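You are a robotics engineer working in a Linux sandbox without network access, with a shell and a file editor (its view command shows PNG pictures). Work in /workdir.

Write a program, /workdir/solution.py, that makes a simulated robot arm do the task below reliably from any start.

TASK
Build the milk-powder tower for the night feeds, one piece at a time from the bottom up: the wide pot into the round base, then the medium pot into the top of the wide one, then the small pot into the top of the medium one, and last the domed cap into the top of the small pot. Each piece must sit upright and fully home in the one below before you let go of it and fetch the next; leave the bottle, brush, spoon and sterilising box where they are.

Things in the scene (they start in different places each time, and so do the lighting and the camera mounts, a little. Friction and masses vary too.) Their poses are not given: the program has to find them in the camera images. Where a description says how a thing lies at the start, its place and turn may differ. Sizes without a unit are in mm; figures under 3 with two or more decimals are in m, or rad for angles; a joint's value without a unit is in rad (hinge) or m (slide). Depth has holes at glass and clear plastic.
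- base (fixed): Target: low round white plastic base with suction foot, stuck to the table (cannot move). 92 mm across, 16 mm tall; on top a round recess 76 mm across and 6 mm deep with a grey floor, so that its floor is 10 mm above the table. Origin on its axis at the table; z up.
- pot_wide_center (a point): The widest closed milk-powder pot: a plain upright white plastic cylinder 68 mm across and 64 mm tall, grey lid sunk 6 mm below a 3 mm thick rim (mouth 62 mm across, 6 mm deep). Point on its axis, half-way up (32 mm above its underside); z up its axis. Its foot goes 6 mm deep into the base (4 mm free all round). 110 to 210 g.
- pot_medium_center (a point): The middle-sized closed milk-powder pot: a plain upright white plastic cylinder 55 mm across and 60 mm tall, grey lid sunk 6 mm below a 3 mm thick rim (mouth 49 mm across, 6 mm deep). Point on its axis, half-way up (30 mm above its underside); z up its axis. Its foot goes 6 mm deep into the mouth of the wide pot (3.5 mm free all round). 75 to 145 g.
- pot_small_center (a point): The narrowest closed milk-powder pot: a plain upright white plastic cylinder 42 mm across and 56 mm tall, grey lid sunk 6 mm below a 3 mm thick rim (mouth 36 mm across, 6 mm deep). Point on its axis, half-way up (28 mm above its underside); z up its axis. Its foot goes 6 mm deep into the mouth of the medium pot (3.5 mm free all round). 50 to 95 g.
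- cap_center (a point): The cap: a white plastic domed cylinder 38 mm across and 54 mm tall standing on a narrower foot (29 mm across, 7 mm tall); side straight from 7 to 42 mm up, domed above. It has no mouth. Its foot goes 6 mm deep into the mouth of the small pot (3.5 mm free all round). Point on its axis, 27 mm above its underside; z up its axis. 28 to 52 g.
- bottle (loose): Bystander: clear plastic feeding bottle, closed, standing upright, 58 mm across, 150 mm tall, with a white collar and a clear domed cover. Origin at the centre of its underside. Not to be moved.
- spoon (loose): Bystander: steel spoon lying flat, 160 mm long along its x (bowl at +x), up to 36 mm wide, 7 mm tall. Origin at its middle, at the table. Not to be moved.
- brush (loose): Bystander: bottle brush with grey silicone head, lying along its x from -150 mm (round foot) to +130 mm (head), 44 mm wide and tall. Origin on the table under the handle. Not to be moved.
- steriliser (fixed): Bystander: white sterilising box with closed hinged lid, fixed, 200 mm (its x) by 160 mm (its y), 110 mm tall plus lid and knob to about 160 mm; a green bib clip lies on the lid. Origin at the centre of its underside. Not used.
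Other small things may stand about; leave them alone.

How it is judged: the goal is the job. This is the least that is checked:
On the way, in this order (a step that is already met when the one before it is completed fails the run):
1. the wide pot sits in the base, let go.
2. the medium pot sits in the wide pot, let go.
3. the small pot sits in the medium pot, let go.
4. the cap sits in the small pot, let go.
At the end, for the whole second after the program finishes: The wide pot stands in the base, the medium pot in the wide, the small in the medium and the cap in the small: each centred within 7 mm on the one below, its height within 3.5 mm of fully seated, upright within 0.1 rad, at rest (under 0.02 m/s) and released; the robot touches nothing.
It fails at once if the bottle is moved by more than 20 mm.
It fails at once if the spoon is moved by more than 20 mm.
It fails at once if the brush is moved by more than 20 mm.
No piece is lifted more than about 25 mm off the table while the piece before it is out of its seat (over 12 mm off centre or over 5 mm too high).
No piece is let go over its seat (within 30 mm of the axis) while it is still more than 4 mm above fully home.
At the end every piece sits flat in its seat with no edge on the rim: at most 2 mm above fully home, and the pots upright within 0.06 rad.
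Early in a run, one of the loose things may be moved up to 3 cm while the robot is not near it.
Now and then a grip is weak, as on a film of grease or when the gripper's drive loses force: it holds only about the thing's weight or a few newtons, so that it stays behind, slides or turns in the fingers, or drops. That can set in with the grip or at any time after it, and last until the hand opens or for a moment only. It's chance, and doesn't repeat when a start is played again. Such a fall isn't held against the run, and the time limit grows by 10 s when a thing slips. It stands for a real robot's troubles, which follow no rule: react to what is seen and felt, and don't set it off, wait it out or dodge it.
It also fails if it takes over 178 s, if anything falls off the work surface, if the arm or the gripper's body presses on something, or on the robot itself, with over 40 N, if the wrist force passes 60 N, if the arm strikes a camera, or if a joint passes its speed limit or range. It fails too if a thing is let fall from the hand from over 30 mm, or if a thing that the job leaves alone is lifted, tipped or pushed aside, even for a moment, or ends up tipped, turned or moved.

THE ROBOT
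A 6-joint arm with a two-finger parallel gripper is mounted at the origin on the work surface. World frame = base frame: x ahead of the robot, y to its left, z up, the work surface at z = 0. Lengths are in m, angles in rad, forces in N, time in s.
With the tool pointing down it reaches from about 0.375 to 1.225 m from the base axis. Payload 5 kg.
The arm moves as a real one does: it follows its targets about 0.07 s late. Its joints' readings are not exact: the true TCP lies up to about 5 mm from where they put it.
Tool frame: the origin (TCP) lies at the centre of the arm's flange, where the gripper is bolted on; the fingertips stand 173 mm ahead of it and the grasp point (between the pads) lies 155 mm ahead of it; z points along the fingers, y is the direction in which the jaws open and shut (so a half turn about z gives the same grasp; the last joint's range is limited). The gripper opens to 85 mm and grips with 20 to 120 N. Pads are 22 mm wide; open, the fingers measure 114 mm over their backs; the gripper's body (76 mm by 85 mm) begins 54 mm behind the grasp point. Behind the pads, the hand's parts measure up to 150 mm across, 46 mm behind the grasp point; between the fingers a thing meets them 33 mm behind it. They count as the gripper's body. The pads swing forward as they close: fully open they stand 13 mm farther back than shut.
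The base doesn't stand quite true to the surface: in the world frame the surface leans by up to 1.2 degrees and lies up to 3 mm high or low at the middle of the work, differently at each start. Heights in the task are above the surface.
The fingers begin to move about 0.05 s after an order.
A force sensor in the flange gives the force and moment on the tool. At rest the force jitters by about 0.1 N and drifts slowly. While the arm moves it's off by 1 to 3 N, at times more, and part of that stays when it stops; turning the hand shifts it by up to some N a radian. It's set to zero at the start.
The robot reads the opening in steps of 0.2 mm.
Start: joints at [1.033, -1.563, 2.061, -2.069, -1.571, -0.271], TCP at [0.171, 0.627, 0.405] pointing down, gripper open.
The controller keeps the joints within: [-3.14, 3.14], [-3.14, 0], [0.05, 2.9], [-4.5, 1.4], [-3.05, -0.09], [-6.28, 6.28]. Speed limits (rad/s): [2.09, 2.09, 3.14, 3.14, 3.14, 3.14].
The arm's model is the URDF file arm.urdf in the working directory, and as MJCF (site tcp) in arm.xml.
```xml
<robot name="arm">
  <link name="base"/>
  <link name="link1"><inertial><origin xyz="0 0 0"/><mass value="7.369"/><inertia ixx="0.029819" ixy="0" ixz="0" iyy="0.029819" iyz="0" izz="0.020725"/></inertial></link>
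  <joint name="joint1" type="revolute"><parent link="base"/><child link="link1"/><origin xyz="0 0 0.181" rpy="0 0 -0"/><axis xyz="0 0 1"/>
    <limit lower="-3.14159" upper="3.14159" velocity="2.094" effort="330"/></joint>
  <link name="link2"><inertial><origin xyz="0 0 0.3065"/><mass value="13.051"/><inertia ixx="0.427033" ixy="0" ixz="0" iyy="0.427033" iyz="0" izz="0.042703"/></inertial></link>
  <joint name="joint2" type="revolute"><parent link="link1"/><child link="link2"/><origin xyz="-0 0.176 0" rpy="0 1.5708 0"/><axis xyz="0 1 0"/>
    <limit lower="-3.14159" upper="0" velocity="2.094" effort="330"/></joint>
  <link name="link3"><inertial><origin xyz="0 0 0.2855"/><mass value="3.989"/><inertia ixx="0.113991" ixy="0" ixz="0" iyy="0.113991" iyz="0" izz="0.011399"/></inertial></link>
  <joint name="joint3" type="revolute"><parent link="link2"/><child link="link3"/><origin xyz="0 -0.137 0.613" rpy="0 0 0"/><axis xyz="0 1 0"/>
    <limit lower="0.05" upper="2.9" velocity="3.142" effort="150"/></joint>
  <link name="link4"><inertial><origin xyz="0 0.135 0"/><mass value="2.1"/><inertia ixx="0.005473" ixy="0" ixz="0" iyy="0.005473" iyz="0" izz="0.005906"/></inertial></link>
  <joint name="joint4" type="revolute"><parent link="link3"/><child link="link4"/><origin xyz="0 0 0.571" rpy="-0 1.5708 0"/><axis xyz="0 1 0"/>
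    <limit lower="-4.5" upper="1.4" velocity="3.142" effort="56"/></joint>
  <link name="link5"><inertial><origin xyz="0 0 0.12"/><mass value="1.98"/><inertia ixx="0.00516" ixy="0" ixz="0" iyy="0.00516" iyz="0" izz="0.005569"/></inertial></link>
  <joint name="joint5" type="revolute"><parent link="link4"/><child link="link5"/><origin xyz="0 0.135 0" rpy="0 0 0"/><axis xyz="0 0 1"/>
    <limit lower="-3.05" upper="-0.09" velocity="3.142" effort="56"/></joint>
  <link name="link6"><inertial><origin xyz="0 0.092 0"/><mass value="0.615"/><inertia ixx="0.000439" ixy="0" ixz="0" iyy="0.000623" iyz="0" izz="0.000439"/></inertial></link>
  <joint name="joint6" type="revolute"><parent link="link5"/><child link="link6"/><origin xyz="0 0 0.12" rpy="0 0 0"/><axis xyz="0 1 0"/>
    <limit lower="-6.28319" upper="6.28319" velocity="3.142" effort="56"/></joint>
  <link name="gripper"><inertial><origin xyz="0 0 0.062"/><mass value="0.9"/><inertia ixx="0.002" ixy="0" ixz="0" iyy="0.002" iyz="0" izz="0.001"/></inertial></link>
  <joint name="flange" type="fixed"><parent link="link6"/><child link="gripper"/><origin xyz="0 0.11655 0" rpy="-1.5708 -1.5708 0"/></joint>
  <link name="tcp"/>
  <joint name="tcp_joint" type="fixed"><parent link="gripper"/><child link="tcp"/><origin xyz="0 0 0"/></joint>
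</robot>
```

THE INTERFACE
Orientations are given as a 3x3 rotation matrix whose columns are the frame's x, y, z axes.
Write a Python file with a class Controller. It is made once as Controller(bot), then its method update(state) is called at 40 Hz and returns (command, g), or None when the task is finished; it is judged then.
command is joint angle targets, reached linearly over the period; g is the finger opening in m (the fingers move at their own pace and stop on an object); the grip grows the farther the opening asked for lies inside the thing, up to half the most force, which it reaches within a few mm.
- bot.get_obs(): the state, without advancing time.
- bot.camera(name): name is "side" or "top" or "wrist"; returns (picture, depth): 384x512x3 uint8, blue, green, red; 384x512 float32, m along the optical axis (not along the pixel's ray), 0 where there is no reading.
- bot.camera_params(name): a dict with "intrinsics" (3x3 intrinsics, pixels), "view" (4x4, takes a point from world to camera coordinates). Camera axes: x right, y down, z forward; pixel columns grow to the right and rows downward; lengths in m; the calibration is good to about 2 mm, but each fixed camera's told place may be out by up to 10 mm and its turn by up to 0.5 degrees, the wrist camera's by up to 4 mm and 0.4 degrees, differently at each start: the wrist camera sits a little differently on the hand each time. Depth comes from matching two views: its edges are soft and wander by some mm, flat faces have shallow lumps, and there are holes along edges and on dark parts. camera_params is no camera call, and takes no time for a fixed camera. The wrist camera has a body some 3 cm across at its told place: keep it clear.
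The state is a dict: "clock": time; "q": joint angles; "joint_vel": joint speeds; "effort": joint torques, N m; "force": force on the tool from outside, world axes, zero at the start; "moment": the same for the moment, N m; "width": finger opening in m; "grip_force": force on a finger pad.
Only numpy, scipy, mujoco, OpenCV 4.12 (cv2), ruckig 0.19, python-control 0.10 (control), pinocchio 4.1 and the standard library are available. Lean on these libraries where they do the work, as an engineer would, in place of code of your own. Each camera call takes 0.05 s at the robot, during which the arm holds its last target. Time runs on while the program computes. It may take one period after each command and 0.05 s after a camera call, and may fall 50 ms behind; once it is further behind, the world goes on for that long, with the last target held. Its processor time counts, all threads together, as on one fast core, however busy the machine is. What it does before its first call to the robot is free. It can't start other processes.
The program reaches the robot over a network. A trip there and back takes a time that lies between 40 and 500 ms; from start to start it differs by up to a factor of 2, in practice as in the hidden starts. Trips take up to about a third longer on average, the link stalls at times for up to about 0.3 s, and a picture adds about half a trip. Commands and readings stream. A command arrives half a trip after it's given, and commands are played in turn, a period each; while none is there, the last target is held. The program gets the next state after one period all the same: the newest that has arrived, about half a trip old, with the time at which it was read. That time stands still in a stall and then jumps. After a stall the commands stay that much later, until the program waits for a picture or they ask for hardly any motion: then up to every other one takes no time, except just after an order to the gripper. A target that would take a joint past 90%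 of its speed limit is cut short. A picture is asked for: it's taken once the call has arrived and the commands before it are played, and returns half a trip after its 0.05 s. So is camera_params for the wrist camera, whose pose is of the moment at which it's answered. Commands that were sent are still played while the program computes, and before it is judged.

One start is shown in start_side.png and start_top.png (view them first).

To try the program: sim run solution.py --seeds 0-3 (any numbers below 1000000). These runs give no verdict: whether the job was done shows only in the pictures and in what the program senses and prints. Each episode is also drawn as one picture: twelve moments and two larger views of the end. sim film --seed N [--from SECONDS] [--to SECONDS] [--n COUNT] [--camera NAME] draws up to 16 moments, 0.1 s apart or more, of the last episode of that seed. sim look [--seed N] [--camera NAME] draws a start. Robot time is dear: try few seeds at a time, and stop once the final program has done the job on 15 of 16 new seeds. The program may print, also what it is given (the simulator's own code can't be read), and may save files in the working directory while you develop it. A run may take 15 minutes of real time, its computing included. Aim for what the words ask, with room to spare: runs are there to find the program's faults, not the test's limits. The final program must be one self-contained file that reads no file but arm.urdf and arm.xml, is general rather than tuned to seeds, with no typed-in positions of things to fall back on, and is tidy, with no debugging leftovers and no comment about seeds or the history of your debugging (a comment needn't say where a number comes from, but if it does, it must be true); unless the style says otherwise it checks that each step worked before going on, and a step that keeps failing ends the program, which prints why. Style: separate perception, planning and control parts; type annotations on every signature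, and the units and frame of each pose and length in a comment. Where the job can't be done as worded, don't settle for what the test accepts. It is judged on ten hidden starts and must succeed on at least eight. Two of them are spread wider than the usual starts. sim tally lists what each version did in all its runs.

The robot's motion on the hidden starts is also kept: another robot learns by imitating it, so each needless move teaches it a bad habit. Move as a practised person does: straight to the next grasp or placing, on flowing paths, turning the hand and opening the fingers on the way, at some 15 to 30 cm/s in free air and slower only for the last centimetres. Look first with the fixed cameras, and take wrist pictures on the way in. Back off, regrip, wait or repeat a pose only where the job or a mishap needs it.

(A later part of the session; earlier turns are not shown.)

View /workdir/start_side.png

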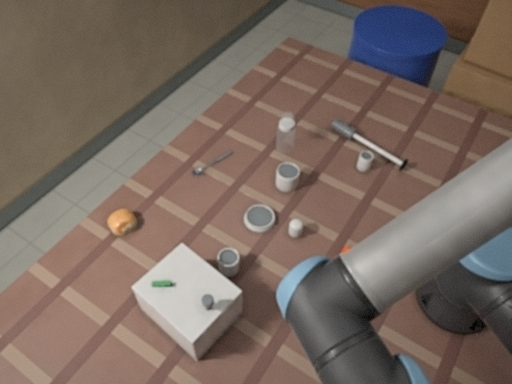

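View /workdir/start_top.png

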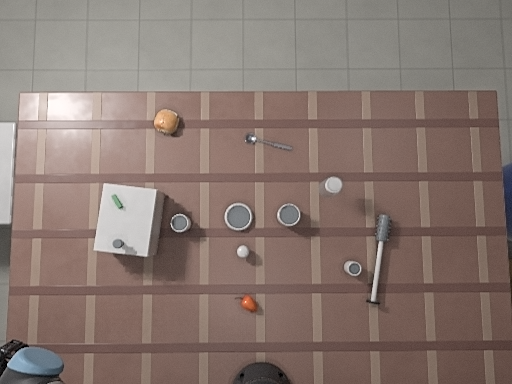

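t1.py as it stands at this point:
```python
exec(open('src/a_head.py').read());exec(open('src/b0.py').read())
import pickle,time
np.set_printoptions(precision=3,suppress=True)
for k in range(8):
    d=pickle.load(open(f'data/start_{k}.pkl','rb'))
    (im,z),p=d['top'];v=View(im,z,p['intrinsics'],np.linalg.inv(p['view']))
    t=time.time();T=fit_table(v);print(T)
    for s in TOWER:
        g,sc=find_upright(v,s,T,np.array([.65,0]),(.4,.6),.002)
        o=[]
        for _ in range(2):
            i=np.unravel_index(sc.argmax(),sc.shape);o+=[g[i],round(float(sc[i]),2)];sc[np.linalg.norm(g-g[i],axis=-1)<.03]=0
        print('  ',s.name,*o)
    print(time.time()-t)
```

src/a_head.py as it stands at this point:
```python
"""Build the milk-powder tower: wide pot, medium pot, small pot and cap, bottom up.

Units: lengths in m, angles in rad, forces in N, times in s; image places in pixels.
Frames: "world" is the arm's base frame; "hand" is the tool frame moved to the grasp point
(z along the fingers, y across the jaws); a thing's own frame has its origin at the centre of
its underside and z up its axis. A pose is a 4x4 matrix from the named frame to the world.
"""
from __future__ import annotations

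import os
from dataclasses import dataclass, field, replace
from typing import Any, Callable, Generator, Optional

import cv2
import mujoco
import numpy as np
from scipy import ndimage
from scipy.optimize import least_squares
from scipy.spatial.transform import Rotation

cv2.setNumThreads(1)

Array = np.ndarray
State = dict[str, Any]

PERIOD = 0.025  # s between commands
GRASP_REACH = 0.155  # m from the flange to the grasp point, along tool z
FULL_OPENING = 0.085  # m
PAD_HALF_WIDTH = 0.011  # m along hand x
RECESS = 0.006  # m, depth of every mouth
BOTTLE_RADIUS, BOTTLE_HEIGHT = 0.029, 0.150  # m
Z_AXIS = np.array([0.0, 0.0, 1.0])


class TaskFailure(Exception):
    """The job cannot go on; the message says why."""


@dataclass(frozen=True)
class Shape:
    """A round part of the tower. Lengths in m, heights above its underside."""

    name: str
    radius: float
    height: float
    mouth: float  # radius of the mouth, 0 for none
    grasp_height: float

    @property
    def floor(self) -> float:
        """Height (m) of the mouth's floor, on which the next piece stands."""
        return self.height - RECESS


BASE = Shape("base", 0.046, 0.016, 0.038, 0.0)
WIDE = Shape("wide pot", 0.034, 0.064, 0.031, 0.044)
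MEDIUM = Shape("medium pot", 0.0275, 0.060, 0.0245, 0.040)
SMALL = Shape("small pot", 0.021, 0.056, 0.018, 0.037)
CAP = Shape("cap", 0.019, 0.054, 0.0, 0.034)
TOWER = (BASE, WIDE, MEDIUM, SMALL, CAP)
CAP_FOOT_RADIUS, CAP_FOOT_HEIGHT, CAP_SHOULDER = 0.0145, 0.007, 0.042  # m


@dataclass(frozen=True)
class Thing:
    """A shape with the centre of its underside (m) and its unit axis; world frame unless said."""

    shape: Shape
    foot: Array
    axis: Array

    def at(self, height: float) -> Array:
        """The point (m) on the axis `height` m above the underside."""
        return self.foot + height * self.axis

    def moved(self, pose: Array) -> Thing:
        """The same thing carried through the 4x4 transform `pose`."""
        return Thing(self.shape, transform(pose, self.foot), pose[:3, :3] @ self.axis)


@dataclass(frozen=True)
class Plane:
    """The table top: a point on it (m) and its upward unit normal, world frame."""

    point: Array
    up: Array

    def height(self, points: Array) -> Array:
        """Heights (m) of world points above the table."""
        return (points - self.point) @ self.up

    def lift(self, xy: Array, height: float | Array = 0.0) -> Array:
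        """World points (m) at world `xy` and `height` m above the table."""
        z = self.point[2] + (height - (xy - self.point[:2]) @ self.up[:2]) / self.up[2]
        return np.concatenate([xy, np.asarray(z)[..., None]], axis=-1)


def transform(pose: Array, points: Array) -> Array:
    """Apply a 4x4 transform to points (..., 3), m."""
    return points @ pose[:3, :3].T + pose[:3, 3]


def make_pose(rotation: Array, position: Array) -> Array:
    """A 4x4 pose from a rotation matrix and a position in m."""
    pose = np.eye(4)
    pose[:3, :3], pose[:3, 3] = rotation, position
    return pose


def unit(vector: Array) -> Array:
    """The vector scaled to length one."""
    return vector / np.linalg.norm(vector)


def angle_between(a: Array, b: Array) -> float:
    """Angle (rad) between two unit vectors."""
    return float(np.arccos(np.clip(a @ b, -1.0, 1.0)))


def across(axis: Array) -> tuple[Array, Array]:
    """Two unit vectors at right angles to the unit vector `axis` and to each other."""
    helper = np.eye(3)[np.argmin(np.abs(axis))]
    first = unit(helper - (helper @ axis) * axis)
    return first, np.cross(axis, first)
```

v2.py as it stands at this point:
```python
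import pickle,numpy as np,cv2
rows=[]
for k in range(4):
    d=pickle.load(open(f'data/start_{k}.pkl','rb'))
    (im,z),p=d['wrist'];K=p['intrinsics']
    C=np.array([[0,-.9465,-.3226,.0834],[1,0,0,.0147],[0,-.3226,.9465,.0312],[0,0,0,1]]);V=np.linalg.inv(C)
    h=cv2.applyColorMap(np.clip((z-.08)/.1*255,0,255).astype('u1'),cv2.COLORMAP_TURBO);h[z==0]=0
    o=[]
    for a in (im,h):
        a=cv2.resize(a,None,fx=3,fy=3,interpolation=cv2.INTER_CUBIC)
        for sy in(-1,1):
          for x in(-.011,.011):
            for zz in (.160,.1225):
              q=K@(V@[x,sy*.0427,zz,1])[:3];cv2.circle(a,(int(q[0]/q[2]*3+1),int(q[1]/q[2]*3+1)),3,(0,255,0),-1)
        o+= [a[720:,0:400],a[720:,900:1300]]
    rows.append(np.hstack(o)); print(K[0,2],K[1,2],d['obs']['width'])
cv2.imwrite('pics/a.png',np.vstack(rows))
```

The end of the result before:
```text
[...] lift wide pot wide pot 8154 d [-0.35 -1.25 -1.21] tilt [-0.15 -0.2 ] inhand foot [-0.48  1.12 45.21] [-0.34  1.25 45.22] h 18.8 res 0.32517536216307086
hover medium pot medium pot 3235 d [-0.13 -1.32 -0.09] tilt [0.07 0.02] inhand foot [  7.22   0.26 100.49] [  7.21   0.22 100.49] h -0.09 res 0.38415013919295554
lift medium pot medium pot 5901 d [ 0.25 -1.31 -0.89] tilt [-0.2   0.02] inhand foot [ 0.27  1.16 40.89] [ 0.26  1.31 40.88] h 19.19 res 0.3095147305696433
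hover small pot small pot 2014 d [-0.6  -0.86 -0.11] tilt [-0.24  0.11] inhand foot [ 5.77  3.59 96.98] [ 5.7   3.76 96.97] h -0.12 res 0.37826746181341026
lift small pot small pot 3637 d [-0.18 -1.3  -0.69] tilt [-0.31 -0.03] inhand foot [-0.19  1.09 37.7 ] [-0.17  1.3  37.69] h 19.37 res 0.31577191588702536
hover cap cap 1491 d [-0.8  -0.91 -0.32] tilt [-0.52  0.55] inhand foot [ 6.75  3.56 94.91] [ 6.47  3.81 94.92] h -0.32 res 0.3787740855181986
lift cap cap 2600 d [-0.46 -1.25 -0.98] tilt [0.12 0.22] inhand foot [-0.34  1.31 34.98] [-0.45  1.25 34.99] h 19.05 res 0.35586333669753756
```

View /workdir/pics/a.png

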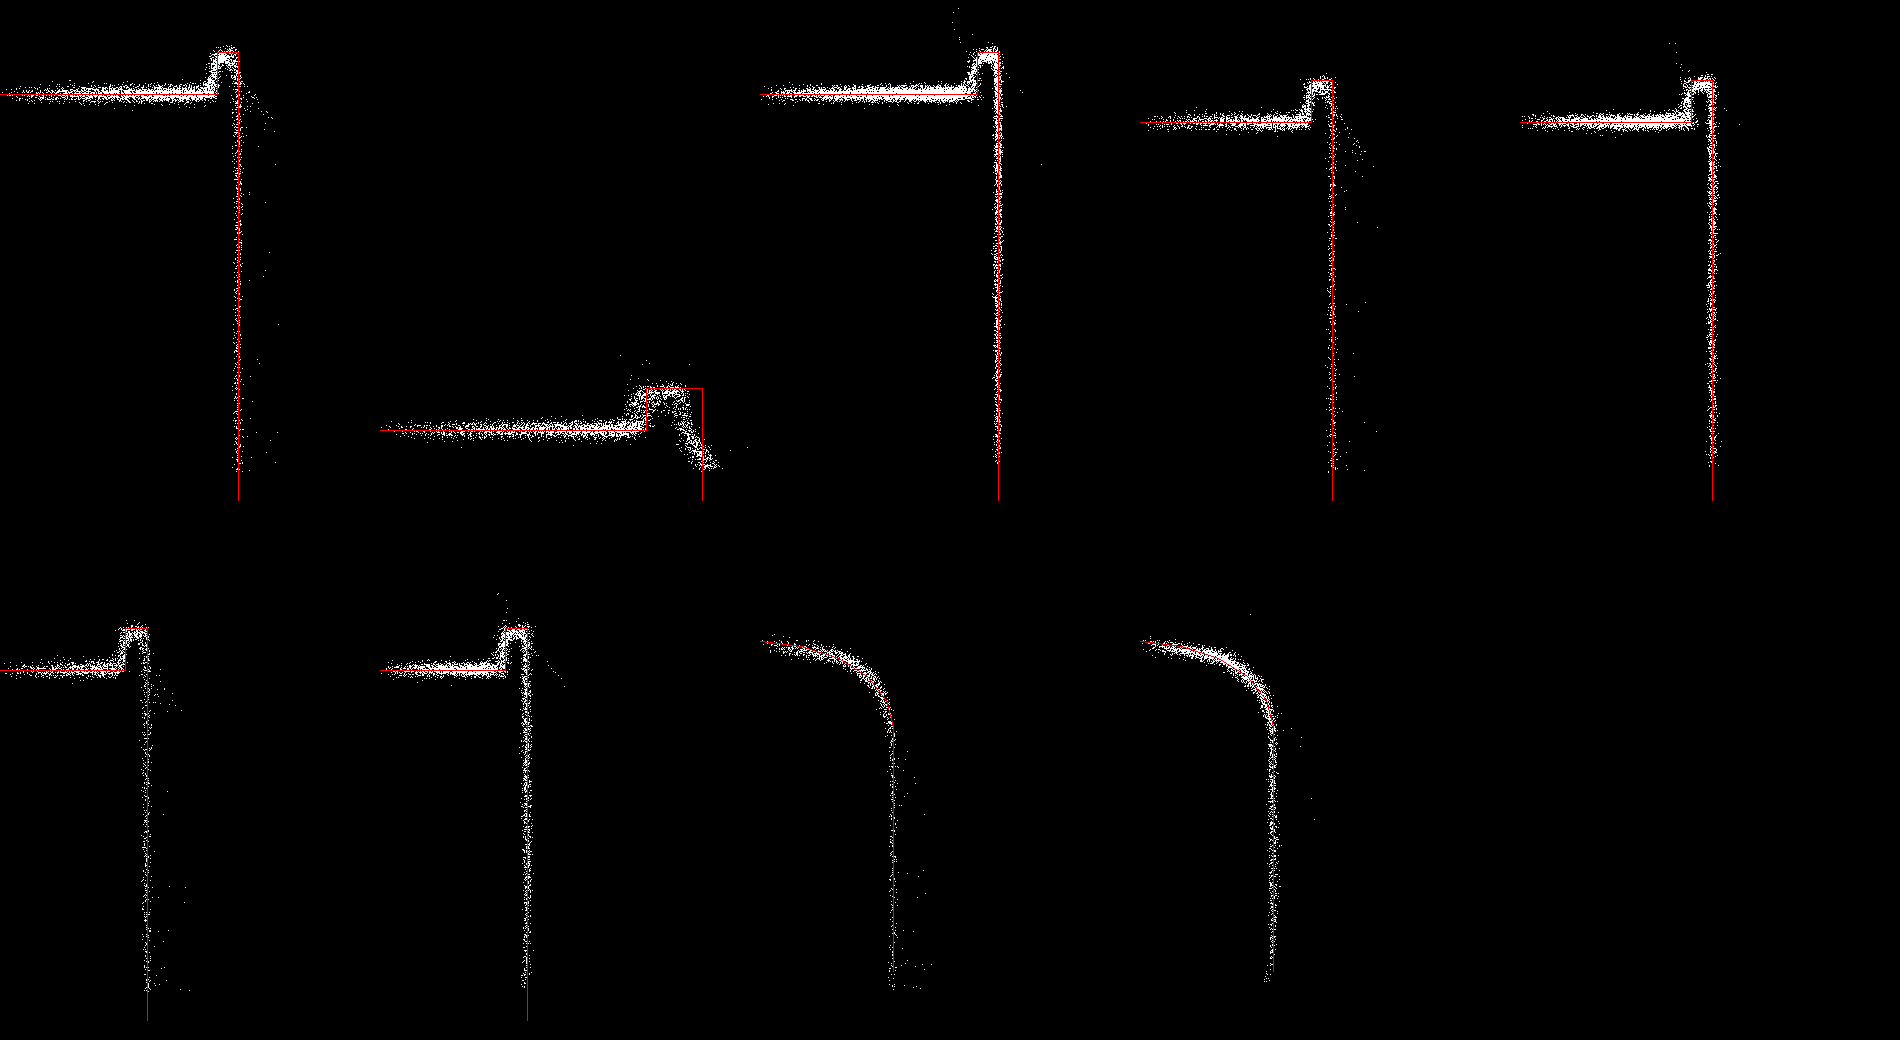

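```bash
cd /workdir; python - <<'E'
s=open('src/a_head.py').read()
s=s.replace("from dataclasses import dataclass, field, replace\nfrom typing import Any, Callable, Generator, Optional","from dataclasses import dataclass\nfrom functools import lru_cache\nfrom itertools import product\nfrom math import comb\nfrom typing import Any, Callable, Generator, Iterable, Optional")
s=s.replace("import os\n","").replace("import numpy as np\n","import numpy as np\nimport ruckig\n")
s=s.replace('''class TaskFailure(Exception):
    """The job cannot go on; the message says why."""
''','''class TaskFailure(Exception):
    """The job cannot go on; the message says why."""


class Mishap(Exception):
    """A step did not work but may be tried again; the message says what was noticed."""
''')
s=s.replace('''    def moved(self''','''    @property
    def centre(self) -> Array:
        """The point (m) half-way up the axis."""
        return self.at(self.shape.height / 2)

    def moved(self''')
s=s.replace('''def across(''','''def turn(rotation_vector: Array) -> Array:
    """The rotation matrix (or stack of them) for a rotation vector in rad."""
    return Rotation.from_rotvec(rotation_vector).as_matrix()


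def swing(source: Array, target: Array) -> Array:
    """The smallest rotation that takes the unit vector `source` to `target`."""
    return Rotation.align_vectors(target, source)[0].as_matrix()


def shifted(pose: Array, offset: Array) -> Array:
    """The pose moved by `offset` (m, world)."""
    return make_pose(pose[:3, :3], pose[:3, 3] + offset)


def square_grid(centre: Array, half: float, step: float) -> Array:
    """A square of xy places (rows, columns, 2) around `centre`; all in m."""
    ticks = step * np.arange(-round(half / step), round(half / step) + 1)
    return centre + np.stack(np.meshgrid(ticks, ticks), axis=-1)


def across(''')
open('src/a_head.py','w').write(s)
E
cat > src/b_perception.py <<'E'
# ======================================================================================
# Perception
# ======================================================================================

WORK_CENTRE, WORK_HALF = np.array([0.65, 0.0]), 0.65  # m, world xy: the square searched from above
GOOD_FIT = 0.72  # least fit quality (0 to 1) at which a thing counts as seen
GOOD_MATCH = 0.45  # the same for the overhead match


class View:
    """One colour and depth picture; `pose` takes the camera frame to the world."""

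    def __init__(self, picture: Array, depth: Array, intrinsics: Array, pose: Array) -> None:
        self.picture, self.depth, self.intrinsics, self.pose = picture, depth, intrinsics, pose
        self.eye = pose[:3, 3]  # m, world
        rows, cols = np.mgrid[: depth.shape[0] : 2, : depth.shape[1] : 2]
        pixels = np.stack([cols, rows, np.ones_like(rows)], axis=-1)
        # Every other pixel: its ray (1 m along the optical axis) and its point (m), world frame.
        self.rays = pixels @ (pose[:3, :3] @ np.linalg.inv(intrinsics)).T
        self.points = self.eye + self.rays * depth[::2, ::2, None]
        self.valid = depth[::2, ::2] > 0

    def read(self, image: Array, points: Array) -> Array:
        """Values of a float32 image where world points (rows, columns, 3) appear; 0 outside it."""
        seen = (points - self.eye) @ self.pose[:3, :3] @ self.intrinsics.T
        pixels = seen[..., :2] / np.maximum(seen[..., 2:], 1e-3)
        mode = cv2.INTER_NEAREST if image is self.depth else cv2.INTER_LINEAR
        return cv2.remap(image, pixels.astype(np.float32), None, mode)

    def surface_behind(self, points: Array) -> Array:
        """The surface seen along the rays through world points (m); NaN without a reading."""
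        depth = self.read(self.depth, points)
        scale = np.where(depth > 0, depth, np.nan) / ((points - self.eye) @ self.pose[:3, 2])
        return self.eye + (points - self.eye) * scale[..., None]


def fit_table(view: View, guess: Plane) -> Plane:
    """The table plane, from the points that lie near the guessed one."""
    points = view.points[::3, ::3][view.valid[::3, ::3]]
    points = points[np.abs(guess.height(points)) < 0.035]
    if len(points) < 300:
        return guess
    design = np.c_[points[:, :2], np.ones(len(points))]
    heights = guess.height(points)
    keep = np.abs(heights - np.median(heights)) < 0.006
    for _ in range(6):
        slope = np.linalg.lstsq(design[keep], points[keep, 2], rcond=None)[0]
        misfit = np.abs(design @ slope - points[:, 2])
        keep = misfit < 3.5 * np.median(misfit)
    return Plane(points[keep].mean(axis=0), unit(np.array([-slope[0], -slope[1], 1.0])))


@lru_cache(maxsize=None)
def outline(shape: Shape) -> Array:
    """Corners (radius, height) of the shape's half section, from top to underside, m."""
    radius, height = shape.radius, shape.height
    if shape is CAP:
        arc = np.linspace(0.0, np.pi / 2, 5)
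        dome = np.c_[radius * np.sin(arc), CAP_SHOULDER + (height - CAP_SHOULDER) * np.cos(arc)]
        foot = [(radius, CAP_FOOT_HEIGHT), (CAP_FOOT_RADIUS, CAP_FOOT_HEIGHT), (CAP_FOOT_RADIUS, 0)]
        return np.vstack([dome, foot, [(0, 0)]])
    mouth = [(0, shape.floor), (shape.mouth, shape.floor), (shape.mouth, height)]
    if shape is BASE:
        wall = [(BASE_RIM_RADIUS, height), (BASE_RIM_RADIUS, shape.floor), (radius, shape.floor / 2)]
        return np.array(mouth + wall + [(radius, 0)])
    return np.array(mouth + [(radius, height), (radius, 0), (0, 0)])


def surface_distance(thing: Thing, points: Array) -> Array:
    """Distances (m) from points (n, 3) to the thing's surface."""
    offset = points - thing.foot
    height = offset @ thing.axis
    radius = np.sqrt(np.maximum(np.einsum("ij,ij->i", offset, offset) - height**2, 0.0))
    corners = outline(thing.shape)
    edge_r, edge_h = np.diff(corners, axis=0).T[:, :, None]
    to_r, to_h = radius - corners[:-1, :1], height - corners[:-1, 1:]
    along = np.clip((to_r * edge_r + to_h * edge_h) / (edge_r**2 + edge_h**2), 0.0, 1.0)
    return np.sqrt(((to_r - along * edge_r) ** 2 + (to_h - along * edge_h) ** 2).min(axis=0))


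def thinned(points: Array, count: int) -> Array:
    """At most `count` of the points, evenly picked."""
    return points[np.linspace(0, len(points) - 1, min(count, len(points))).astype(int)]


def around(thing: Thing, points: Array, margin: float) -> Array:
    """The points within `margin` m of the thing's bounding ball."""
    reach = np.hypot(thing.shape.radius, thing.shape.height / 2) + margin
    return points[np.linalg.norm(points - thing.centre, axis=1) < reach]


def fit_shape(points: Array, guess: Thing, may_tilt: bool) -> Thing:
    """Move (and, if allowed, tilt) the guess so that its surface passes through the points."""
    points = thinned(around(guess, points, 0.02), 1500)
    half = guess.shape.height / 2
    sideways = np.array(across(guess.axis))

    def posed(mm: Array) -> Thing:
        """The guess with its centre and, if given, its top moved by these mm."""
        axis = unit(guess.axis + 0.001 * mm[3:] @ sideways / half) if may_tilt else guess.axis
        return Thing(guess.shape, guess.centre + 0.001 * mm[:3] - half * axis, axis)

    change = np.zeros(5 if may_tilt else 3)
    for reach, scatter_mm, count in ((0.012, 2.0, 300), (0.005, 0.7, 1200)):
        near = thinned(points[surface_distance(posed(change), points) < reach], count)
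        if len(near) < 30:
            break
        # The unknowns are offset by 10 so that the solver's first step may be millimetres long.
        change = least_squares(
            lambda x: 1000 * surface_distance(posed(x - 10), near), change + 10,
            loss="cauchy", f_scale=scatter_mm, ftol=1e-4, max_nfev=20,
        ).x - 10
    return posed(change)


def fit_quality(view: View, points: Array, thing: Thing) -> float:
    """0 to 1: nearby points lie on the thing, and the camera does not see through it."""
    distance = surface_distance(thing, around(thing, points, 0.006))
    on_surface = np.count_nonzero(distance < 0.0015)
    if on_surface < 120:
        return 0.0
    first, second = across(thing.axis)
    angles = np.linspace(0, 2 * np.pi, 16, endpoint=False)[:, None]
    ring = 0.7 * thing.shape.radius * (np.cos(angles) * first + np.sin(angles) * second)
    core = np.array([thing.at(h) + ring for h in np.linspace(0.3, 0.8, 4) * thing.shape.floor])
    seen_through = (view.surface_behind(core) - core) @ view.pose[:3, 2] > 0.002
    return on_surface / np.count_nonzero(distance < 0.006) * (1 - seen_through.mean())


def match_disc(view: View, shape: Shape, level: Plane, grid: Array, slack: float) -> Array:
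    """Score (up to 1) for the shape standing on `level` at each xy of the grid, from depth.

    `slack` is the depth error allowed, m. Hidden parts count neither for nor against.
    """
    low = shape.floor if shape.mouth else CAP_SHOULDER - 0.004
    height = level.height(view.surface_behind(level.lift(grid, (low + shape.height) / 2)))
    raised = (height > low - slack) & (height < shape.height + slack)
    evidence = raised.astype(np.float32) - (height <= low - slack)
    step = grid[0, 1, 0] - grid[0, 0, 0]
    radii = np.linalg.norm(square_grid(np.zeros(2), shape.radius + 0.012, step), axis=-1)
    disc = radii < shape.radius - 0.001
    surround = (radii > shape.radius + 0.002) & (radii < shape.radius + 0.012)
    kernel = (disc / disc.sum() - surround / surround.sum()) / 2
    return cv2.filter2D(evidence, -1, kernel, borderType=cv2.BORDER_CONSTANT)


def match_colour(view: View, shape: Shape, table: Plane, places: Array) -> Array:
    """Score (up to 1) at world xy places (m) for a white rim round a grey lid, or a white dome."""
    light = np.log(view.picture.min(axis=2).astype(np.float32) + 10)
    angles = np.linspace(0, 2 * np.pi, 12, endpoint=False)
    spokes = np.c_[np.cos(angles), np.sin(angles)]
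    radii = (shape.mouth + 0.0015, shape.mouth - 0.006) if shape.mouth else (0.005, 0.034)
    bright, dark = (
        view.read(light, table.lift(places[:, None] + radius * spokes, shape.height - 0.002))
        for radius in radii
    )
    return np.clip((bright - dark) / 0.2, -1.0, 1.0).mean(axis=1)


def spot_from_above(
    view: View, shape: Shape, table: Plane, grid: Array, taken: Iterable[Array]
) -> Optional[Array]:
    """World xy (m) in the grid, away from the `taken` places, where the shape stands upright."""
    score = match_disc(view, shape, table, grid, 0.005 if shape is BASE else 0.009)
    places, score = grid[score > 0.35], score[score > 0.35]
    for place in taken:
        score[np.linalg.norm(places - place, axis=1) < 0.035] = 0.0
    if not 0 < len(places) < 30000:
        return None
    score *= match_colour(view, shape, table, places)
    return places[score > 0.93 * score.max()].mean(axis=0) if score.max() > GOOD_MATCH else None


def spot_bottle(view: View, table: Plane, near: Array) -> Optional[Array]:
    """World xy (m) within 45 mm of `near` where the clear bottle explains the depth holes."""
    rays = view.rays.reshape(-1, 3)
    seen_through = (view.valid & (table.height(view.points) < 0.02)).ravel()
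    hole = ndimage.binary_opening(~view.valid, np.ones((2, 2))).ravel()
    # Each ray's track in plan, from the table up to the bottle's shoulder.
    low, high = (
        (view.eye + rays * ((h - table.height(view.eye)) / (rays @ table.up))[:, None])[:, :2]
        for h in (0.0, 0.11)
    )
    close = np.minimum(np.linalg.norm(low - near, axis=1), np.linalg.norm(high - near, axis=1))
    chosen = thinned(np.flatnonzero((close < 0.1) & (hole | seen_through)), 1200)
    if np.count_nonzero(hole[chosen]) < 25:
        return None
    places = square_grid(near, 0.045, 0.005).reshape(-1, 2)
    track, offset = (high - low)[chosen], places[:, None] - low[chosen]
    along = np.clip((offset * track).sum(-1) / ((track**2).sum(-1) + 1e-12), 0.0, 1.0)
    hit = ((offset - along[..., None] * track) ** 2).sum(-1) < BOTTLE_RADIUS**2
    score = hit @ np.where(hole[chosen], 1.0, -1.0) / np.count_nonzero(hole[chosen])
    best = np.argmax(score - np.linalg.norm(places - near, axis=1))
    return places[best] if score[best] > 0.6 else None


def spot_bottle_anywhere(view: View, table: Plane) -> Optional[Array]:
    """World xy (m) of the bottle, trying the largest depth holes over the work first."""
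    labels, count = ndimage.label(ndimage.binary_opening(~view.valid, np.ones((2, 2))))
    for label in 1 + np.argsort(-np.bincount(labels.ravel())[1:])[: min(count, 8)]:
        ray = view.rays[labels == label].mean(axis=0)
        near = view.eye + ray * (BOTTLE_HEIGHT / 2 - table.height(view.eye)) / (ray @ table.up)
        if np.abs(near[:2] - WORK_CENTRE).max() < WORK_HALF and np.hypot(*near[:2]) > 0.25:
            place = spot_bottle(view, table, near[:2])
            if place is not None:
                return place
    return None


def pad_offset(points: Array, opening: float) -> Array:
    """Where the open pads are seen minus where they are (m, hand frame); points in that frame."""
    x, y, z = points.T
    pads = points[(z > -0.022) & (z < -0.006) & (np.abs(x) < 0.02) & (np.abs(y) < opening / 2 + 0.012)]
    fronts, faces = [], []
    for side in (-1, 1):
        pad = pads[pads[:, 1] * side > 0.02]
        if len(pad) < 50:
            raise TaskFailure("the wrist camera does not see the finger pads")
        back = np.percentile(pad[:, 0], 90) - pad[:, 0]
        fronts.append(np.median(pad[back < 0.0015, 0]))
        faces.append(side * np.percentile(side * pad[(back > 0.005) & (back < 0.016), 1], 35))
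    return np.array([np.mean(fronts) - PAD_HALF_WIDTH, np.mean(faces), 0.0])


def out_of_seat(piece: Thing, below: Thing) -> tuple[float, float, float]:
    """How far off centre (m), above home (m) and tilted (rad) a piece is on the one below."""
    offset = piece.foot - below.at(below.shape.floor)
    rise = float(offset @ below.axis)
    return float(np.linalg.norm(offset - rise * below.axis)), rise, angle_between(piece.axis, below.axis)


def is_home(piece: Thing, below: Thing) -> bool:
    """Whether the piece stands flat on the floor of the mouth below."""
    off_centre, rise, tilt = out_of_seat(piece, below)
    return off_centre < 0.0055 and abs(rise) < 0.002 and tilt < 0.05


class Scene:
    """What is known of the table and the things on it, world frame, m."""

    def __init__(self, view: View) -> None:
        """Survey the work from the overhead camera."""
        self.table = fit_table(view, Plane(np.zeros(3), Z_AXIS))
        self.overhead_table = self.table  # as the overhead camera has it
        self.overhead_error: Optional[Array] = None  # xy; known once the wrist has seen the base
        self.things: dict[Shape, Thing] = {}
        self.clutter = np.zeros((0, 3))  # x, y and height of everything that is left alone
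        bottle = spot_bottle_anywhere(view, self.table)
        if bottle is None:
            raise TaskFailure("the bottle is not to be seen, so no path is known to be safe")
        self.bottle = bottle  # xy
        missing = [shape for shape in TOWER if not self.spot(view, shape, WORK_CENTRE, WORK_HALF)]
        for shape in missing:
            if shape is BASE or not self.spot_stray(view, shape, []):
                raise TaskFailure(f"the {shape.name} is not to be seen")
        self._map_clutter(view)

    def _from_overhead(self, xy: Array) -> Array:
        """World xy (m) for xy as the overhead camera has it."""
        return xy if self.overhead_error is None else xy - self.overhead_error

    def _stand(self, shape: Shape, xy: Array) -> None:
        """Note that the shape stands upright on the table at world `xy` (m)."""
        self.things[shape] = Thing(shape, self.table.lift(xy), self.table.up)

    def _unexplained(self, points: Array, ignoring: Optional[Shape], margin: float) -> Array:
        """Mask of the points (n, 3) farther than `margin` m from the bottle and known things."""
        free = np.linalg.norm(points[:, :2] - self.bottle, axis=1) > BOTTLE_RADIUS + margin
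        for thing in self.things.values():
            if thing.shape is not ignoring:
                free &= surface_distance(thing, points) > margin
        return free

    def _overhead_points(self, view: View) -> tuple[Array, Array]:
        """World points (m) of an overhead view that stand out of the table, with their colours."""
        heights = self.overhead_table.height(view.points)
        raised = ndimage.binary_opening(view.valid & (heights > 0.012), np.ones((2, 2)))
        raised &= heights < 0.2
        points = self.table.lift(self._from_overhead(view.points[raised][:, :2]), heights[raised])
        return points, view.picture[::2, ::2][raised].astype(float)

    def _map_clutter(self, view: View) -> None:
        """Keep the highest point in each 15 mm cell of what is neither piece nor bottle."""
        points, _ = self._overhead_points(view)
        points = points[self._unexplained(points, None, 0.016) & (np.hypot(*points.T[:2]) > 0.25)]
        points = points[np.argsort(-points[:, 2])]
        points = points[np.unique(np.round(points[:, :2] / 0.015), axis=0, return_index=True)[1]]
        self.clutter = np.c_[points[:, :2], self.table.height(points)]

    def spot(self, view: View, shape: Shape, near: Array, half: float) -> bool:
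        """Look from overhead for the upright shape within `half` m of world xy `near`."""
        to_world = self._from_overhead(np.zeros(2))
        taken = [thing.foot[:2] - to_world for thing in self.things.values() if thing.shape is not shape]
        grid = square_grid(near - to_world, half, 0.003)
        place = spot_from_above(view, shape, self.overhead_table, grid, taken)
        if place is not None:
            self._stand(shape, place + to_world)
        return place is not None

    def spot_stray(self, view: View, shape: Shape, tried: list[Array]) -> bool:
        """Take the largest colourless lump that is new, and not near a `tried` xy, for the shape."""
        points, colours = self._overhead_points(view)
        keep = self._unexplained(points, shape, 0.012) & (np.hypot(*points.T[:2]) > 0.25)
        keep &= (self.table.height(points) < 0.09) & (colours.min(axis=1) > 0.7 * colours.max(axis=1))
        places = points[keep, :2]
        for known, reach in ((self.clutter[:, :2], 0.014), (tried, 0.04)):
            if len(known) and len(places):
                places = places[cdist(places, known).min(axis=1) > reach]
        if len(places) < 12:
            return False
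        neighbours = cdist(places, places) < 0.025
        lump = neighbours[neighbours.sum(axis=1).argmax()]
        if lump.sum() >= 12:
            self._stand(shape, places[lump].mean(axis=0))
        return bool(lump.sum() >= 12)

    def track_overhead(self, view: View, loose: Iterable[Shape]) -> None:
        """Follow the bottle and the loose pieces, where the arm does not hide them."""
        to_world = self._from_overhead(np.zeros(2))
        bottle = spot_bottle(view, self.overhead_table, self.bottle - to_world)
        if bottle is not None:
            self.bottle = bottle + to_world
        for shape in loose:
            self.spot(view, shape, self.things[shape].foot[:2], 0.08)

    def track_wrist(self, view: View) -> None:
        """Take the table, and the bottle if it shows, from a wrist view."""
        self.table = fit_table(view, self.table)
        bottle = spot_bottle(view, self.table, self.bottle)
        if bottle is not None:
            self.bottle = bottle

    def _beyond_hand(self, view: View, hand: Array) -> Array:
        """Mask of the view's points that are neither table nor fingers; `hand` is its pose."""
        local = transform(np.linalg.inv(hand), view.points)
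        fingers = (local[..., 2] < 0.022) & (np.abs(local[..., 0]) < 0.03)
        return view.valid & ~fingers & (self.table.height(view.points) > 0.003)

    def measure_upright(self, view: View, hand: Array, shape: Shape, level: Plane) -> bool:
        """Measure the shape, upright on `level` near where it was, in a wrist view."""
        before = self.things[shape]
        grid = square_grid(before.foot[:2], 0.11, 0.002)
        score = match_disc(view, shape, level, grid, 0.004)
        score[np.linalg.norm(grid - before.foot[:2], axis=-1) > 0.06] = -1.0
        guess = Thing(shape, level.lift(grid.reshape(-1, 2)[score.argmax()]), level.up)
        points = view.points[self._beyond_hand(view, hand)]
        points = points[level.height(points) > (0.003 if shape is BASE else 0.009)]
        thing = fit_shape(points, guess, may_tilt=False)
        if fit_quality(view, points, thing) < GOOD_FIT or abs(level.height(thing.foot)) > 0.005:
            return False
        self.things[shape] = thing
        if shape is BASE and self.overhead_error is None:
            self.overhead_error = (before.foot - thing.foot)[:2]
            self.clutter[:, :2] -= self.overhead_error
        return True

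    def measure_any_way_up(self, view: View, hand: Array, shape: Shape) -> bool:
        """Measure the shape in a wrist view, whether it stands, leans or lies."""
        mask = self._beyond_hand(view, hand)
        mask[mask] = self._unexplained(view.points[mask], shape, 0.004)
        labels, count = ndimage.label(ndimage.binary_opening(mask, np.ones((3, 3))))
        lumps = [view.points[labels == label] for label in range(1, count + 1)]
        lumps = [lump for lump in lumps if len(lump) > 250]
        lumps.sort(key=lambda lump: np.linalg.norm(lump.mean(axis=0) - self.things[shape].centre))
        up, (first, second) = self.table.up, across(self.table.up)
        level_axes = [np.cos(a) * first + np.sin(a) * second for a in np.arange(8) * np.pi / 4]
        for lump in lumps[:3]:
            heights = self.table.height(lump)
            top = np.percentile(heights, 97)
            crown = lump[heights > top - 0.012, :2].mean(axis=0)
            fits = []
            for axis in [up, -up] + level_axes:
                drop = shape.height / 2 if abs(axis @ up) > 0.5 else shape.radius
                foot = self.table.lift(crown, top - drop) - axis * shape.height / 2
                fits.append(fit_shape(lump, Thing(shape, foot, axis), may_tilt=True))
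            best = min(fits, key=lambda fit: np.minimum(surface_distance(fit, lump), 0.003).sum())
            if fit_quality(view, lump, best) > GOOD_FIT:
                self.things[shape] = best
                return True
        return False

    def measure_held(self, view: View, hand: Array, expected: Thing) -> Optional[Thing]:
        """The piece between the pads, hand frame like `expected`; it may have slid or turned."""
        shape = expected.shape
        local = transform(np.linalg.inv(hand), view.points[view.valid])
        fingers = (np.abs(local[:, 1]) > shape.radius - 0.004) & (np.abs(local[:, 0]) < 0.02)
        fingers = (fingers & (local[:, 2] < 0.022)) | (local[:, 2] < -0.034)
        local = local[~fingers & (np.abs(local[:, 1]) < shape.radius + 0.004)]
        local = local[self.table.height(transform(hand, local)) > 0.003]

        def confirmed(guess: Thing) -> Optional[Thing]:
            """The fit that starts from this guess, if the picture bears it out."""
            fit = fit_shape(local, guess, may_tilt=True)
            good = fit_quality(view, transform(hand, local), fit.moved(hand)) > GOOD_FIT
            return fit if good and abs(fit.centre[1]) < 0.004 else None

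        held = confirmed(expected)
        sample = thinned(local[np.linalg.norm(local, axis=1) < 0.085], 200)
        if held is not None or len(sample) < 50:
            return held
        guesses = []
        for angle, x, z in product(np.radians(np.arange(0, 360, 12)), (-0.016, -0.008, 0, 0.008, 0.016),
                                   np.arange(0.0, 0.05, 0.006)):
            axis = np.array([np.sin(angle), 0.0, np.cos(angle)])
            guesses.append(Thing(shape, np.array([x, 0.0, z]) - axis * shape.height / 2, axis))
        guesses.sort(key=lambda guess: np.minimum(surface_distance(guess, sample), 0.006).sum())
        fits = [fit for fit in map(confirmed, guesses[:6]) if fit is not None]
        return min(fits, key=lambda fit: np.minimum(surface_distance(fit, sample), 0.003).sum(), default=None)

    def obstacles(self, without: Iterable[Shape] = ()) -> Array:
        """Upright cylinders round all but the named things: rows of x, y, radius, top z (m, world)."""
        rows = [[*self.table.lift(self.bottle, BOTTLE_HEIGHT), BOTTLE_RADIUS + 0.008]]
        for thing in self.things.values():
            if thing.shape not in without:
                lean = np.linalg.norm(thing.axis[:2])
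                for height in (0.0, thing.shape.height) if lean > 0.2 else (thing.shape.height,):
                    rows.append([*(thing.at(height) + lean * thing.shape.radius * Z_AXIS), thing.shape.radius])
        cells = self.table.lift(self.clutter[:, :2], self.clutter[:, 2])
        return np.vstack([rows, np.c_[cells, np.full(len(cells), 0.009)]])[:, [0, 1, 3, 2]]


E
python - <<'E'
s=open('/workdir/src/a_head.py').read()
s=s.replace("from scipy.spatial.transform","from scipy.spatial.distance import cdist\nfrom scipy.spatial.transform")
s=s.replace("0.0145, 0.007, 0.042  # m\n","0.0145, 0.007, 0.042  # m\nBASE_RIM_RADIUS = 0.043  # m, as seen in wrist depth; the base reaches its full width lower down\n")
open('/workdir/src/a_head.py','w').write(s)
E
cat > t1.py <<'E'
exec(open('src/a_head.py').read());exec(open('src/b_perception.py').read())
import pickle,time
np.set_printoptions(precision=3,suppress=True,linewidth=200)
ims=[]
for k in range(8):
    d=pickle.load(open(f'data/start_{k}.pkl','rb'))
    (im,z),p=d['top'];t=time.process_time();v=View(im,z,p['intrinsics'],np.linalg.inv(p['view']))
    S=Scene(v);t=time.process_time()-t
    o=[]
    for s in TOWER:
        g=square_grid(S.things[s].foot[:2],.09,.003);sc=match_disc(v,s,S.table,g,.005 if s is BASE else .009)
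        c=match_colour(v,s,S.table,g.reshape(-1,2));i=(sc.ravel()*c*(np.linalg.norm(g-S.things[s].foot[:2],axis=-1).ravel()<.01)).argmax();o.append((S.things[s].foot[:2],round(float(sc.ravel()[i]),2),round(float(c[i]),2)))
    print(round(t,2),S.bottle,len(S.clutter),*[f'{a}{b},{c}' for a,b,c in o])
    im=cv2.resize(im,None,fx=2,fy=2)
    for x,y,r,zz in S.obstacles():
        q=p['intrinsics']@(p['view']@[x,y,zz,1])[:3];cv2.circle(im,(int(q[0]/q[2]*2),int(q[1]/q[2]*2)),int(r*800/q[2]),(0,255,0))
    ims.append(im[150:])
    (im,z),p=d['wrist'];C=np.array([[0,-.9465,-.3226,.0834],[1,0,0,.0147],[0,-.3226,.9465,.0312-.155],[0,0,0,1]]);v=View(im,z,p['intrinsics'],C);print('   pad',pad_offset(v.points[v.valid],.085)*1e3)
cv2.imwrite('pics/a.png',np.vstack([np.hstack(ims[:2]),np.hstack(ims[4:6])]))
E
OMP_NUM_THREADS=1 python t1.py
```

View /workdir/pics/a.png

```text
0.9 [ 0.614 -0.009] 276 [0.651 0.098]0.78,1.0 [0.507 0.166]0.83,1.0 [ 0.546 -0.087]0.92,1.0 [ 0.651 -0.12 ]0.83,1.0 [ 0.457 -0.147]0.91,1.0
   pad [-2.515  0.488  0.   ]
1.0 [0.61  0.224] 290 [0.445 0.004]0.86,1.0 [ 0.439 -0.272]0.9,0.96 [0.546 0.084]0.84,1.0 [0.53  0.164]0.95,1.0 [ 0.574 -0.101]0.85,1.0
   pad [0.602 0.315 0.   ]
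0.79 [ 0.45 -0.13] 288 [ 0.681 -0.042]0.83,1.0 [0.518 0.054]0.85,1.0 [ 0.527 -0.17 ]0.84,1.0 [0.509 0.228]0.93,0.98 [0.358 0.244]0.89,1.0
   pad [-1.226 -2.587  0.   ]
0.89 [0.477 0.015] 273 [ 0.58  -0.178]0.82,1.0 [ 0.562 -0.008]0.91,1.0 [ 0.676 -0.106]0.91,1.0 [0.421 0.231]0.94,1.0 [0.621 0.242]0.98,1.0
   pad [-1.978  1.453  0.   ]
0.76 [ 0.656 -0.01 ] 274 [ 0.571 -0.098]0.83,1.0 [0.603 0.27 ]0.86,1.0 [0.431 0.091]0.83,1.0 [0.371 0.225]0.74,1.0 [ 0.412 -0.261]0.86,1.0
   pad [ 0.522 -0.039  0.   ]
0.95 [0.655 0.169] 283 [ 0.515 -0.165]0.87,1.0 [ 0.519 -0.037]0.83,0.99 [ 0.652 -0.202]0.85,1.0 [0.416 0.24 ]0.84,1.0 [ 0.653 -0.093]0.97,1.0
   pad [3.006 0.795 0.   ]
0.9 [0.669 0.204] 283 [0.554 0.186]0.78,1.0 [ 0.508 -0.108]0.85,0.66 [0.637 0.024]0.87,0.98 [ 0.704 -0.108]0.97,1.0 [0.456 0.014]0.88,1.0
   pad [0.378 1.27  0.   ]
0.87 [ 0.594 -0.164] 281 [0.56  0.093]0.83,1.0 [0.581 0.198]0.86,1.0 [ 0.51  -0.239]0.83,1.0 [ 0.524 -0.018]0.89,1.0 [0.448 0.124]0.93,1.0
   pad [ 0.034 -1.293  0.   ]
```

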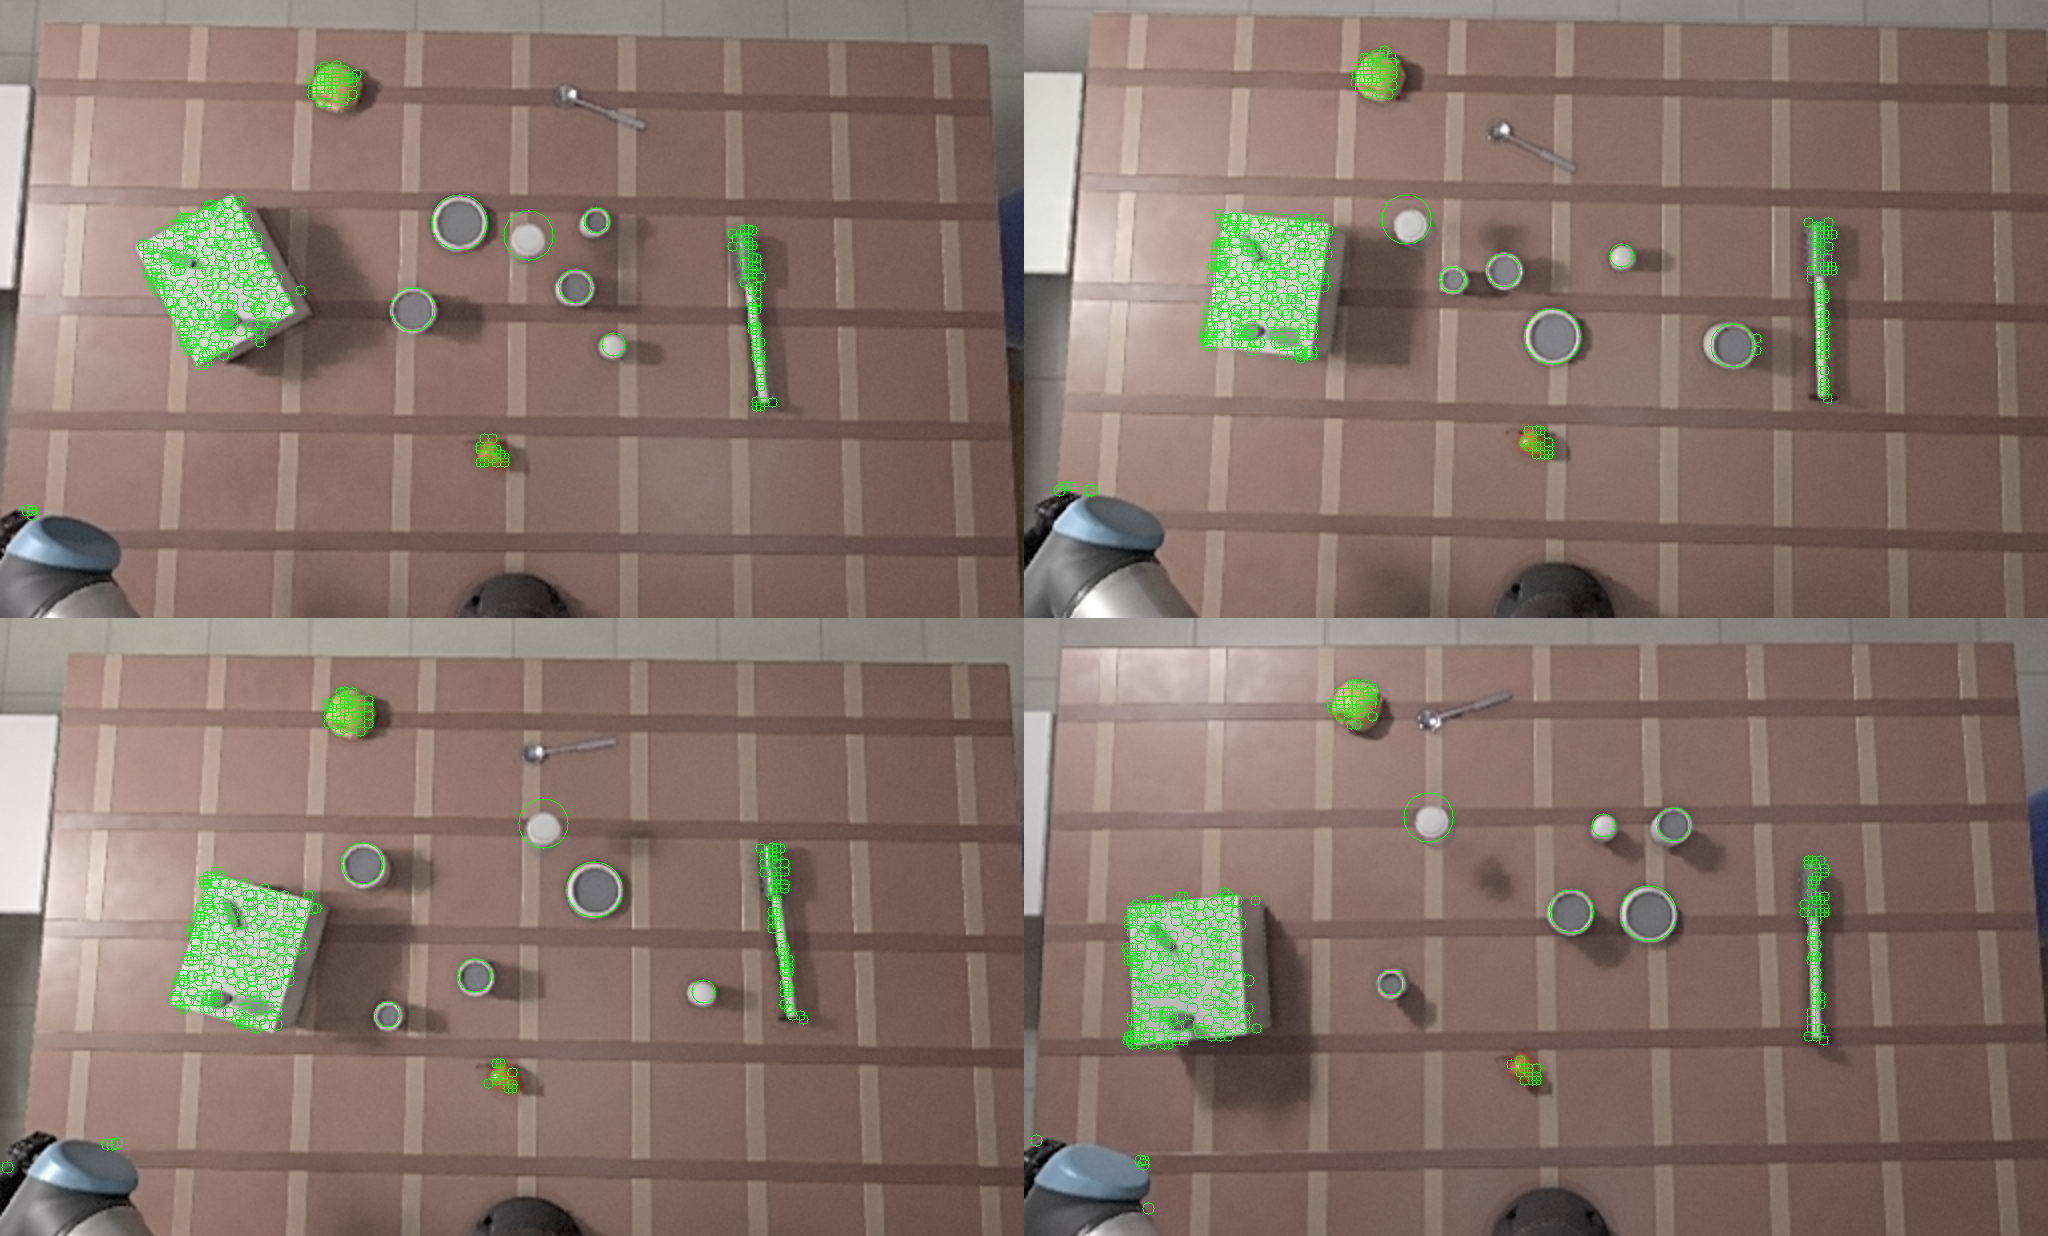

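```bash
cd /workdir; python - <<'E'
import pickle,cv2
d=pickle.load(open('data/start_6.pkl','rb'));cv2.imwrite('pics/a.png',cv2.resize(d['top'][0][0][140:300,160:380],None,fx=4,fy=4))
E
```

View /workdir/pics/a.png

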